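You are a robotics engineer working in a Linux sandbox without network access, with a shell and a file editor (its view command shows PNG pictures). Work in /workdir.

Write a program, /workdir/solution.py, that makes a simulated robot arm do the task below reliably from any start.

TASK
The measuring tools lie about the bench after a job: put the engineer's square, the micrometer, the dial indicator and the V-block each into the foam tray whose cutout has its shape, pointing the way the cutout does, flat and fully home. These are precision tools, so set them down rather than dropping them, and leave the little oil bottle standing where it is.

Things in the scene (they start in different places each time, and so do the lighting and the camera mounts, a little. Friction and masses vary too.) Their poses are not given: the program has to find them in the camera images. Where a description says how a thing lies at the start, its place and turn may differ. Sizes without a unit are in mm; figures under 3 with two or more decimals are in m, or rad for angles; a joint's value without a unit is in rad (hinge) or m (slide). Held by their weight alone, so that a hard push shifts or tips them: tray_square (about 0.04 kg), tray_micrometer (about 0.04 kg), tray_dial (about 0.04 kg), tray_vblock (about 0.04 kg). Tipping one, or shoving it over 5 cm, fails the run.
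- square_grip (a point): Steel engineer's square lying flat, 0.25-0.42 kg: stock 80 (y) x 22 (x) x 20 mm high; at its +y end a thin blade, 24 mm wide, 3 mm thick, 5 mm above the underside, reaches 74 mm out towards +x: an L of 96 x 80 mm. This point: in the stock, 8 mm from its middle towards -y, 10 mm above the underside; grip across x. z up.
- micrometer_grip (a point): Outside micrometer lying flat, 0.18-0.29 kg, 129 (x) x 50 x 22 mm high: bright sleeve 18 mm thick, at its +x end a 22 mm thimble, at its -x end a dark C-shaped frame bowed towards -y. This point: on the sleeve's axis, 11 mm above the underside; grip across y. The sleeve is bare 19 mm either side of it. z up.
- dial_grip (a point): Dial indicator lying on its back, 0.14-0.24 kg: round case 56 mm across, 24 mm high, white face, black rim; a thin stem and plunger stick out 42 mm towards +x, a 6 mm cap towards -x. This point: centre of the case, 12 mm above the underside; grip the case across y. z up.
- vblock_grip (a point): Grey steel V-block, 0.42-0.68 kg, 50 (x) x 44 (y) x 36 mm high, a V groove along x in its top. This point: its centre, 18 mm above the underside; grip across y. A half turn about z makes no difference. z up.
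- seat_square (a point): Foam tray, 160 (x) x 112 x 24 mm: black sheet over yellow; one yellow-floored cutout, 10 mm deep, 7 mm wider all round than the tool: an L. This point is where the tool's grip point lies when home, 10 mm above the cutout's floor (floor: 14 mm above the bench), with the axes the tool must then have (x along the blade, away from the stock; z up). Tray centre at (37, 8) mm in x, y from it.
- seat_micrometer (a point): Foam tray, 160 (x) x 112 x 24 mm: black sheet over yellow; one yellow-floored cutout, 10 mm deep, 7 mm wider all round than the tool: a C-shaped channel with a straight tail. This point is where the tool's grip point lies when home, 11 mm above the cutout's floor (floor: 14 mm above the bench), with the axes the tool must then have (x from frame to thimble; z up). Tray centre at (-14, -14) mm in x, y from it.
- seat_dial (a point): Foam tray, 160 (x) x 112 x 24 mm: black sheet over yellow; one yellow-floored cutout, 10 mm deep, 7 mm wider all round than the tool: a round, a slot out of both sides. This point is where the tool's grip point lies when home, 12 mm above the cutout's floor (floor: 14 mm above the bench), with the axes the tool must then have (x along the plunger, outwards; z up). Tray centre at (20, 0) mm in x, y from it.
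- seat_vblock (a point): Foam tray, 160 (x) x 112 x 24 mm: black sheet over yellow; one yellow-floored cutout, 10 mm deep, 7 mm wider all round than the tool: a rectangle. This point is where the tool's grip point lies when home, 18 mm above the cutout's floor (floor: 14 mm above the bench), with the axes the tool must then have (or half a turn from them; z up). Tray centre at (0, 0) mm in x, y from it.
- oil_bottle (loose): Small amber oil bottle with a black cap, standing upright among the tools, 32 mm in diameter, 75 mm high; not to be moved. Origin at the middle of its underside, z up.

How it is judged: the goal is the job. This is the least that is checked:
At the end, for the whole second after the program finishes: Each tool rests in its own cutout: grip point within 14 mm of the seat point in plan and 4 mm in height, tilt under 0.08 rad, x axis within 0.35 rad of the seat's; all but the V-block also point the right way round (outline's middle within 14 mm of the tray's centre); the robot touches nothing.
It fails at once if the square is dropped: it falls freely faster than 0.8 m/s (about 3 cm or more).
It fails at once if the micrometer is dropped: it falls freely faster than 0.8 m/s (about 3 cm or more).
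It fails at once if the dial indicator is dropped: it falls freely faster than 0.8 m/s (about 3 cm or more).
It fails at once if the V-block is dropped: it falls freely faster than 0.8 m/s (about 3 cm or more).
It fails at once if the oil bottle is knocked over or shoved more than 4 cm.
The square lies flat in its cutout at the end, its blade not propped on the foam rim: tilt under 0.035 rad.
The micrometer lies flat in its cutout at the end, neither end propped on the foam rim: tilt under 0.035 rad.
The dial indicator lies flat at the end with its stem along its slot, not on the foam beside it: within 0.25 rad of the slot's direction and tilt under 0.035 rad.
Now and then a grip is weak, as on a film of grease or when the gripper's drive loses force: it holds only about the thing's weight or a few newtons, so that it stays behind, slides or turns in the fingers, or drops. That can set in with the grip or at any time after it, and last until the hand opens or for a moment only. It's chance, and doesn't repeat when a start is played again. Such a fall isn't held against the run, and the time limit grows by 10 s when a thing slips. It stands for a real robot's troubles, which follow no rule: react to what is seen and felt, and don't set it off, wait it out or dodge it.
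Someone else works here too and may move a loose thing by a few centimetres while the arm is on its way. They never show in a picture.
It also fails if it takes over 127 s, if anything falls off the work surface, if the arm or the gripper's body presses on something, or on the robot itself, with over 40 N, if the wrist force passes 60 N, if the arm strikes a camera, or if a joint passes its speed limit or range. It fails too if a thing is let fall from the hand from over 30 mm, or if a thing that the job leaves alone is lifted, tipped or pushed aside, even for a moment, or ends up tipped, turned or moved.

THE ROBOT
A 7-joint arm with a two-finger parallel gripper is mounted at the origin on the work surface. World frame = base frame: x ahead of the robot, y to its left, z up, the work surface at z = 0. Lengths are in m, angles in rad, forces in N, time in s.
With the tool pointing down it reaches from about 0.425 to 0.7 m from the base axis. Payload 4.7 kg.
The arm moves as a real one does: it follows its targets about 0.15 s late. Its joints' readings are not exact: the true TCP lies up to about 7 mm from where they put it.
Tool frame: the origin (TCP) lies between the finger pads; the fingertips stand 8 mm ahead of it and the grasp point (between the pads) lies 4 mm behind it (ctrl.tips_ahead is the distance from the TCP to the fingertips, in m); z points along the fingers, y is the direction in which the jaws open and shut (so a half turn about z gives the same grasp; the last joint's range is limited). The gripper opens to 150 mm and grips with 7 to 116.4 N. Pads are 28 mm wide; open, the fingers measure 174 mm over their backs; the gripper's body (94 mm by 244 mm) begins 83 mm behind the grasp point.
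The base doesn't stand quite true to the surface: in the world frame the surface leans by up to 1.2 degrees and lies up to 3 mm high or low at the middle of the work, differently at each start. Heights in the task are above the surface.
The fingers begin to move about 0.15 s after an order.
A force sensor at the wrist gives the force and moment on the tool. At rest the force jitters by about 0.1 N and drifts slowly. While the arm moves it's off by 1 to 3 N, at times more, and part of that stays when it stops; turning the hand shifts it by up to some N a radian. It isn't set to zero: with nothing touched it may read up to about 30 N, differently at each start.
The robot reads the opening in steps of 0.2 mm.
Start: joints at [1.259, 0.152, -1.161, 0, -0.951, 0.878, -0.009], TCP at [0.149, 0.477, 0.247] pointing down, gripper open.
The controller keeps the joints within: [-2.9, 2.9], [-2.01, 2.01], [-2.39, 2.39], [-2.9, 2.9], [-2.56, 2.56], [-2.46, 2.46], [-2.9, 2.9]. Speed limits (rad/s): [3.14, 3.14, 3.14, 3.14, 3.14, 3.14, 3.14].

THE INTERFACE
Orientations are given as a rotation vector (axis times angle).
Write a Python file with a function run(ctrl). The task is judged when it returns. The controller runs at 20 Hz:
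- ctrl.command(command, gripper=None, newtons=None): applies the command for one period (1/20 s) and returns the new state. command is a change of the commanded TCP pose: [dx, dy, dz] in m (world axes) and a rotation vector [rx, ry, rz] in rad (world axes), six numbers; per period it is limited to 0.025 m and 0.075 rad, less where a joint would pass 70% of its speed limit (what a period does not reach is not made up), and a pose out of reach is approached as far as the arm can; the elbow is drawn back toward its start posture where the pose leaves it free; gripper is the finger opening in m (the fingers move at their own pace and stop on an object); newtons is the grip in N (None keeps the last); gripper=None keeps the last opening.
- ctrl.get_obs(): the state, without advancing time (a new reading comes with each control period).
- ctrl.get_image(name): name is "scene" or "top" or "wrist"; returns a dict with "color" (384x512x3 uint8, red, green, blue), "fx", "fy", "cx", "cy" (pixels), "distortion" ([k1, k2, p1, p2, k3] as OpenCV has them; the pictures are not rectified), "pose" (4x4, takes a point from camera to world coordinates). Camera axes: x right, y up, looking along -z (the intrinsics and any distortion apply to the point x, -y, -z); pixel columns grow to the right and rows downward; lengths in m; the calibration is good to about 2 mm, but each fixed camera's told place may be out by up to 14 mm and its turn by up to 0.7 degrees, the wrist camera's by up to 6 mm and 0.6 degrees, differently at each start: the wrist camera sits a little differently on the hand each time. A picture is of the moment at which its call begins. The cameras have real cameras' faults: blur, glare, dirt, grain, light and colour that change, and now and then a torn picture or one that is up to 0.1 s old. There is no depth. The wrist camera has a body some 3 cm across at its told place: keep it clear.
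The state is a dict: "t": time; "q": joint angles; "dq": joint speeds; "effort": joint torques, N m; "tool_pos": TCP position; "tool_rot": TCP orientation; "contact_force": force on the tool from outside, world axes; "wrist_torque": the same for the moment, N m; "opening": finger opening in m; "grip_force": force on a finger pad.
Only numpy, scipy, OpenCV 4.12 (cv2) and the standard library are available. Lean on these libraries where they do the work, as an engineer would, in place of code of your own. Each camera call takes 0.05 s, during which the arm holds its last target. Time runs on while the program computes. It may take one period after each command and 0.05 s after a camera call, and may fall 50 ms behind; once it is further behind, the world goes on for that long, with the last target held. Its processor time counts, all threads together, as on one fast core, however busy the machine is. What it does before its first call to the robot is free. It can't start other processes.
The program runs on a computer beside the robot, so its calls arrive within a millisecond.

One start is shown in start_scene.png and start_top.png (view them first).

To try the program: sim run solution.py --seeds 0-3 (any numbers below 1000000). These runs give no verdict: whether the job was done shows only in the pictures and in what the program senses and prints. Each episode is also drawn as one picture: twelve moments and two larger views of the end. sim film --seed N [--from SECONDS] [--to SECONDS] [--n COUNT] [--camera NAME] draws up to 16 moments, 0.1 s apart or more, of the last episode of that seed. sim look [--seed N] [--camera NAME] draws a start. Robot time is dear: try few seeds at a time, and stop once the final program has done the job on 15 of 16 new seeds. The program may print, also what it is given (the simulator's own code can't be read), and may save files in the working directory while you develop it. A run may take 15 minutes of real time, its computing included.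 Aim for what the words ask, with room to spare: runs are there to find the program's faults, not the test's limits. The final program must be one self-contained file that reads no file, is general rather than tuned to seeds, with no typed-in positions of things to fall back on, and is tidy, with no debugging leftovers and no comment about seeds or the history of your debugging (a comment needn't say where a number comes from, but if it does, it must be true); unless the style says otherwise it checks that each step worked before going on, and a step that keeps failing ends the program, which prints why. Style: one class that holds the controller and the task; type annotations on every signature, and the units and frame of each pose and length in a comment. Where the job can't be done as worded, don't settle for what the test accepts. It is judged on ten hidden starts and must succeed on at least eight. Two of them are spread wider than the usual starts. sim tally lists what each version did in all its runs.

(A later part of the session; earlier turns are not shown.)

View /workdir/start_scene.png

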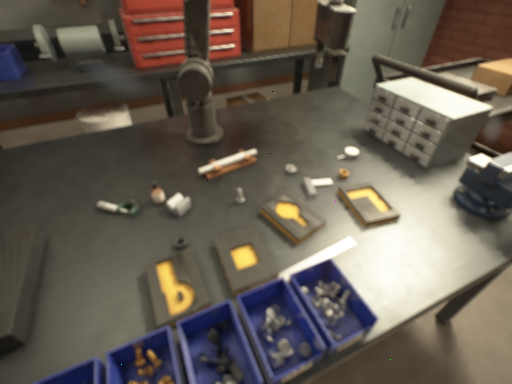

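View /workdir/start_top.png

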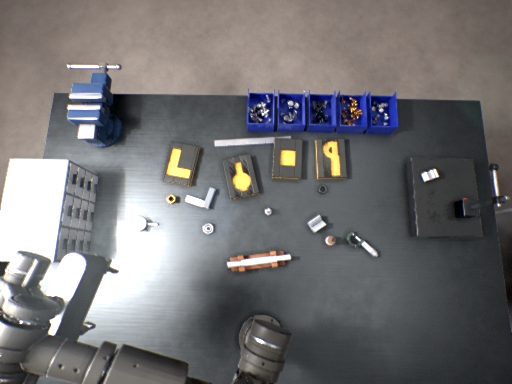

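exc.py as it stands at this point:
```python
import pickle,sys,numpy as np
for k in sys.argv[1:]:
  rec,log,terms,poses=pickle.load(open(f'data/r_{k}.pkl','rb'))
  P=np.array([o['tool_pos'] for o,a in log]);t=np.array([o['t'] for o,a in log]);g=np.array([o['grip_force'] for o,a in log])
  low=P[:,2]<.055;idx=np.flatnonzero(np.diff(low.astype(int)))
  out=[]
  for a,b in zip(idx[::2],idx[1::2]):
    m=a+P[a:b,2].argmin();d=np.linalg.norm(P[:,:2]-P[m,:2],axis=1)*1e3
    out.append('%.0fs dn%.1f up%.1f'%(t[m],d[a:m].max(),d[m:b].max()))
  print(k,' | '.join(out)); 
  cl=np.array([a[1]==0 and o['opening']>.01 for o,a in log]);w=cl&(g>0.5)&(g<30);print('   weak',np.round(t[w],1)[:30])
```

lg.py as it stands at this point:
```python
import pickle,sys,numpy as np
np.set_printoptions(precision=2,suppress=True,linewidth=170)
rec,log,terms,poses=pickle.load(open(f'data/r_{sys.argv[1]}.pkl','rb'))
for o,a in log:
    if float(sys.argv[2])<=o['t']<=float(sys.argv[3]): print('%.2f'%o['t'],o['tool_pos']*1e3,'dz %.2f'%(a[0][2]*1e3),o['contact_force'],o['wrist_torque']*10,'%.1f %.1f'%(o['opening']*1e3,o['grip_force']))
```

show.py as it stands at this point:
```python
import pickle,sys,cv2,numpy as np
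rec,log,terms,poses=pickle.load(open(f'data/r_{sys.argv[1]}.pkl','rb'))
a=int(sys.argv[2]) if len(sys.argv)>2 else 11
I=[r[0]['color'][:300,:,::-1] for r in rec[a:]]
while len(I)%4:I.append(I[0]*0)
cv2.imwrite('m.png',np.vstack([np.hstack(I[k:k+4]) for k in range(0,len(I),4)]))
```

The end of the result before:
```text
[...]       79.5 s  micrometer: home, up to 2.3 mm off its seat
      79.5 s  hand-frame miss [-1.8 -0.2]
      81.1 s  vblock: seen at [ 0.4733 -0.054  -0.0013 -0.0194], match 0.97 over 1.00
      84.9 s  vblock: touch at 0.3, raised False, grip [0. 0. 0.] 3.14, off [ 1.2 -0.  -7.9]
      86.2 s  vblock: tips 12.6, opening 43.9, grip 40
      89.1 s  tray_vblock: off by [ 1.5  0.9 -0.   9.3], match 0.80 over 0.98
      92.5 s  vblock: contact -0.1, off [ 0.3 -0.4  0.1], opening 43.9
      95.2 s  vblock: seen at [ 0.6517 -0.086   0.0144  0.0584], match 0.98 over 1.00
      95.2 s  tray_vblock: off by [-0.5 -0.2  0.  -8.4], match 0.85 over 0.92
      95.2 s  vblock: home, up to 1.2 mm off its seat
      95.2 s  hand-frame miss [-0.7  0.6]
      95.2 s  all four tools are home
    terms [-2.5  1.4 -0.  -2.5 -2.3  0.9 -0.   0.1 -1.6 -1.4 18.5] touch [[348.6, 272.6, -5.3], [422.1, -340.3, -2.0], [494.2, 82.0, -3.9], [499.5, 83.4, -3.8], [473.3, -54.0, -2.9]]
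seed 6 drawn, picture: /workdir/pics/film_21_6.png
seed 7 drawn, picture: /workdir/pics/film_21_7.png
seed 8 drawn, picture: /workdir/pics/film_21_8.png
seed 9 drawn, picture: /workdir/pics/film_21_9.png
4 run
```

```bash
cd /workdir; python3 exc.py 708915 322179 968585 351968; python3 lg.py 351968 63.2 64.8; python3 lg.py 708915 64 66;python3 show.py 708915 11; cp m.png m2.png; python3 show.py 351968 11
```

View /workdir/m.png

View /workdir/m2.png

```text
708915 23s dn0.2 up6.7 | 34s dn2.7 up2.9 | 41s dn1.0 up4.6 | 49s dn4.6 up5.1 | 56s dn1.4 up4.0 | 64s dn1.9 up2.4 | 73s dn1.4 up5.4 | 81s dn2.7 up3.2
   weak []
322179 25s dn0.7 up6.8 | 35s dn2.5 up1.4 | 42s dn1.7 up5.9 | 51s dn1.3 up1.0 | 58s dn2.2 up4.9 | 67s dn1.4 up2.5 | 75s dn2.1 up6.4 | 84s dn1.6 up3.4
   weak []
968585 23s dn2.3 up3.2 | 33s dn2.1 up1.3 | 41s dn1.1 up5.2 | 49s dn1.9 up2.4 | 57s dn4.0 up5.6 | 67s dn2.2 up2.2 | 74s dn1.5 up6.5 | 84s dn1.8 up1.1
   weak []
351968 26s dn3.0 up4.3 | 36s dn2.2 up1.4 | 43s dn3.0 up5.6 | 54s dn3.0 up4.2 | 62s dn2.6 up4.6 | 69s dn3.1 up4.5 | 77s dn2.2 up2.3 | 85s dn0.7 up6.1 | 93s dn2.5 up3.0
   weak []
63.22 [493.49  81.72  13.17] dz 0.00 [-7.52 -4.82 -5.27] [ 1.13  1.55 -1.43] 16.9 40.1
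63.27 [493.49  81.72  13.17] dz 0.00 [-7.48 -5.05 -4.9 ] [ 1.02  1.61 -1.4 ] 16.9 39.9
63.32 [493.5   81.72  13.17] dz 0.91 [-7.65 -5.01 -4.68] [ 0.95  2.48 -1.42] 16.9 40.0
63.37 [493.6   81.74  13.18] dz 0.91 [-7.73 -4.9  -6.02] [ 0.98  1.88 -1.36] 16.9 39.9
63.42 [493.63  81.75  13.3 ] dz 0.91 [-7.14 -4.76 -7.39] [ 1.07  0.99 -1.44] 16.9 39.9
63.47 [493.36  81.7   13.81] dz 0.91 [-7.81 -5.38 -7.27] [ 0.67  2.4  -1.39] 16.9 39.9
63.52 [493.91  81.79  14.73] dz 0.91 [-7.23 -4.89 -6.96] [ 0.92  1.53 -1.38] 16.9 39.9
63.57 [494.61  81.89  15.86] dz 0.91 [-6.96 -5.03 -7.04] [ 0.92  1.39 -1.5 ] 16.9 39.9
63.62 [495.15  81.98  16.92] dz 0.91 [-7.12 -4.87 -6.52] [ 0.98  1.48 -1.42] 16.9 39.9
63.67 [495.31  82.    17.91] dz 0.91 [-7.09 -5.3  -6.15] [ 1.04  1.19 -1.49] 16.9 39.9
63.72 [494.92  81.94  18.86] dz 0.91 [-7.28 -5.15 -6.48] [ 0.97  1.64 -1.5 ] 16.9 39.9
63.77 [494.53  81.89  19.73] dz 0.91 [-7.46 -5.07 -7.18] [ 0.93  1.7  -1.47] 16.9 39.9
63.82 [494.27  81.84  20.63] dz 0.91 [-7.7  -5.66 -6.86] [ 0.87  1.7  -1.49] 16.9 39.9
63.87 [494.1   81.82  21.56] dz 0.16 [-7.27 -5.16 -6.85] [ 1.01  1.65 -1.49] 16.9 39.9
63.92 [494.03  81.81  22.43] dz 0.75 [-7.17 -5.24 -6.99] [ 0.9   1.68 -1.49] 16.9 39.9
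63.97 [494.01  81.81  23.08] dz 1.87 [-7.28 -4.94 -7.35] [ 0.97  1.43 -1.43] 16.9 39.9
64.02 [493.73  81.76  23.75] dz 3.41 [-7.52 -4.93 -8.17] [ 0.97  1.56 -1.45] 16.9 39.9
64.07 [493.28  81.69  24.99] dz 5.11 [-7.11 -4.87 -7.7 ] [ 0.91  1.64 -1.5 ] 16.9 39.9
64.12 [492.95  81.65  27.38] dz 6.66 [-7.59 -5.14 -8.63] [ 0.91  1.74 -1.4 ] 16.9 39.9
64.17 [492.93  81.64  31.32] dz 7.77 [-7.44 -4.4  -7.99] [ 0.78  1.69 -1.34] 16.9 39.9
64.22 [493.22  81.7   36.87] dz 8.36 [-7.64 -4.53 -8.13] [ 0.89  1.68 -1.44] 16.9 39.9
64.27 [493.75  81.78  43.79] dz 8.52 [-7.78 -4.74 -8.59] [ 0.97  1.61 -1.44] 16.9 39.9
64.32 [494.36  81.88  51.66] dz 8.52 [-8.15 -4.04 -7.34] [ 0.9   1.49 -1.47] 16.9 39.9
64.37 [495.32  82.02  60.42] dz 8.36 [-6.76 -4.76 -5.2 ] [ 1.01  1.09 -1.46] 8.0 0.0
64.42 [496.13  82.17  69.1 ] dz 0.00 [-6.39 -4.84 -4.81] [ 1.45  1.07 -1.39] 2.7 0.0
64.47 [496.77  82.25  76.71] dz 0.00 [-7.83 -6.09 -3.49] [ 1.17  1.77 -1.41] 0.9 0.0
64.52 [497.67  82.41  81.31] dz 0.00 [-6.78 -4.85 -3.16] [ 1.32  0.95 -1.34] 0.5 0.0
64.57 [497.51  82.36  82.83] dz 0.00 [-6.29 -4.95 -3.97] [ 1.35  0.84 -1.4 ] 0.5 0.0
64.62 [496.38  82.21  83.  ] dz 0.00 [-7.08 -4.91 -4.71] [ 1.31  1.48 -1.44] 0.5 0.0
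64.67 [495.35  82.04  82.83] dz 0.00 [-7.46 -4.97 -5.55] [ 1.21  1.58 -1.41] 0.5 0.0
64.72 [494.82  81.96  82.89] dz 0.00 [-7.82 -5.2  -5.  ] [ 1.13  1.73 -1.38] 0.5 0.0
64.77 [494.98  81.99  82.93] dz 0.00 [-6.45 -5.05 -4.85] [ 1.31  0.86 -1.39] 0.5 0.0
64.03 [486.46 347.88  32.37] dz -0.70 [-3.22 10.57 -0.48] [3.14 0.89 3.32] 16.9 40.0
64.08 [486.44 347.9   31.71] dz -0.70 [-2.98 10.31  4.01] [2.06 1.67 3.25] 16.9 42.9
64.12 [486.58 347.95  31.72] dz -0.70 [-3.8  10.21  4.49] [1.18 3.1  3.16] 16.9 41.8
64.17 [486.61 347.96  31.64] dz -0.70 [-4.83  9.56  8.67] [-0.5   4.98  3.22] 16.9 43.5
64.22 [486.66 347.97  31.57] dz 3.94 [-5.03  8.6  12.24] [-2.13  6.47  3.23] 16.9 45.1
64.28 [486.68 347.98  31.57] dz 0.00 [-5.17  8.68 12.09] [-2.22  6.14  3.36] 16.9 45.0
64.33 [486.68 347.97  31.57] dz 0.00 [-4.96  8.6  12.01] [-2.22  6.19  3.32] 16.9 45.1
64.38 [486.68 347.97  31.57] dz 0.00 [-5.3   8.73 11.95] [-2.38  6.08  3.33] 16.9 45.0
64.42 [486.68 347.97  31.57] dz 0.00 [-5.1   8.75 12.07] [-2.26  6.14  3.25] 16.9 45.0
64.47 [486.68 347.97  31.57] dz 0.00 [-5.17  8.83 11.94] [-2.35  6.05  3.31] 16.9 45.0
64.53 [487.4  349.    31.67] dz 0.00 [-3.52 11.91  9.89] [5.81 2.   3.47] 21.7 4.2
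64.58 [488.1  349.61  31.7 ] dz 0.00 [-3.79 12.69 10.65] [6.26 2.24 3.43] 25.8 4.4
64.62 [488.3  349.58  31.7 ] dz 0.00 [-3.72 12.37 10.39] [6.03 1.81 3.53] 27.3 4.3
64.67 [488.31 349.76  31.7 ] dz 0.00 [-4.05 12.73 10.24] [6.15 2.01 3.63] 27.7 4.4
64.72 [488.35 349.75  31.7 ] dz 0.00 [-4.   12.64 10.68] [6.26 2.2  3.58] 27.8 4.5
64.78 [488.38 349.7   31.7 ] dz 0.93 [-4.07 12.05 10.66] [6.02 2.08 3.6 ] 28.0 4.5
64.83 [488.37 349.71  31.7 ] dz 0.93 [-4.09 12.33 10.71] [5.78 1.9  3.71] 28.0 4.5
64.88 [488.37 349.71  31.7 ] dz 0.93 [-3.96 12.1  10.84] [5.84 1.92 3.67] 28.0 4.5
64.92 [488.38 349.71  31.7 ] dz 0.93 [-4.13 12.49 10.43] [6.08 2.01 3.56] 28.0 4.5
64.97 [488.37 349.72  31.71] dz 0.93 [-3.73 12.23 10.17] [5.87 1.77 3.66] 28.0 4.4
65.03 [488.39 349.71  31.76] dz 0.93 [-4.16 11.88  7.52] [5.75 2.68 3.43] 28.0 3.0
65.08 [488.4  349.61  31.86] dz 0.93 [-3.78 11.65  4.07] [5.23 0.96 3.43] 28.0 1.2
65.12 [488.21 349.29  32.12] dz 0.93 [-3.22 10.54  1.15] [3.65 0.06 3.47] 28.0 0.0
65.17 [487.21 348.63  33.18] dz 0.93 [-3.59 10.37  1.13] [3.38 0.65 3.23] 28.0 0.0
65.22 [486.14 347.97  34.91] dz 0.93 [-3.21 10.4   0.52] [3.42 0.76 3.11] 28.0 0.0
65.28 [486.22 347.93  36.39] dz 0.27 [-3.97 10.    0.95] [2.94 0.98 3.31] 28.0 0.0
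65.33 [487.03 348.54  37.78] dz 1.26 [-2.92 10.34  1.61] [3.53 0.47 3.27] 28.0 0.0
65.38 [487.5  348.89  39.02] dz 3.14 [-2.72 10.23  2.48] [3.6  0.35 3.25] 28.0 0.0
65.42 [487.52 348.84  39.94] dz 5.74 [-2.56 10.26  1.08] [3.47 0.13 3.21] 28.0 0.0
65.47 [486.87 348.47  41.28] dz 8.60 [-3.21 10.68 -0.26] [3.73 0.23 3.24] 28.0 0.0
65.53 [485.95 347.81  44.7 ] dz 10.92 [-3.43  9.4  -1.51] [3.33 0.61 3.2 ] 28.0 0.0
65.58 [485.68 347.62  51.51] dz 11.81 [-4.11  9.66 -1.89] [3.12 0.83 3.26] 28.0 0.0
65.62 [486.23 348.08  61.42] dz 10.92 [-3.76 11.35 -1.12] [3.49 0.77 3.35] 28.0 0.0
65.67 [487.11 348.64  73.19] dz 8.60 [-3.6   9.66  0.93] [3.4  0.34 3.1 ] 28.0 0.0
65.72 [487.87 349.2   85.14] dz 5.74 [-2.21  9.56  2.27] [3.43 0.37 3.1 ] 28.0 0.0
65.78 [488.34 349.55  95.66] dz 3.14 [-3.42  9.87  3.67] [3.44 0.47 3.13] 28.0 0.0
65.83 [488.44 349.58 103.63] dz 1.26 [-3.74 10.14  4.69] [3.57 0.41 3.38] 28.0 0.0
65.88 [488.12 349.4  108.72] dz 0.27 [-3.02 10.25  3.64] [3.48 0.6  3.35] 28.0 0.0
65.92 [487.58 349.02 111.32] dz 0.12 [-3.19 10.56  2.58] [3.43 0.7  3.28] 28.0 0.0
65.97 [486.96 348.56 112.24] dz 0.58 [-3.35  9.95  2.1 ] [3.28 0.56 3.25] 28.0 0.0
```

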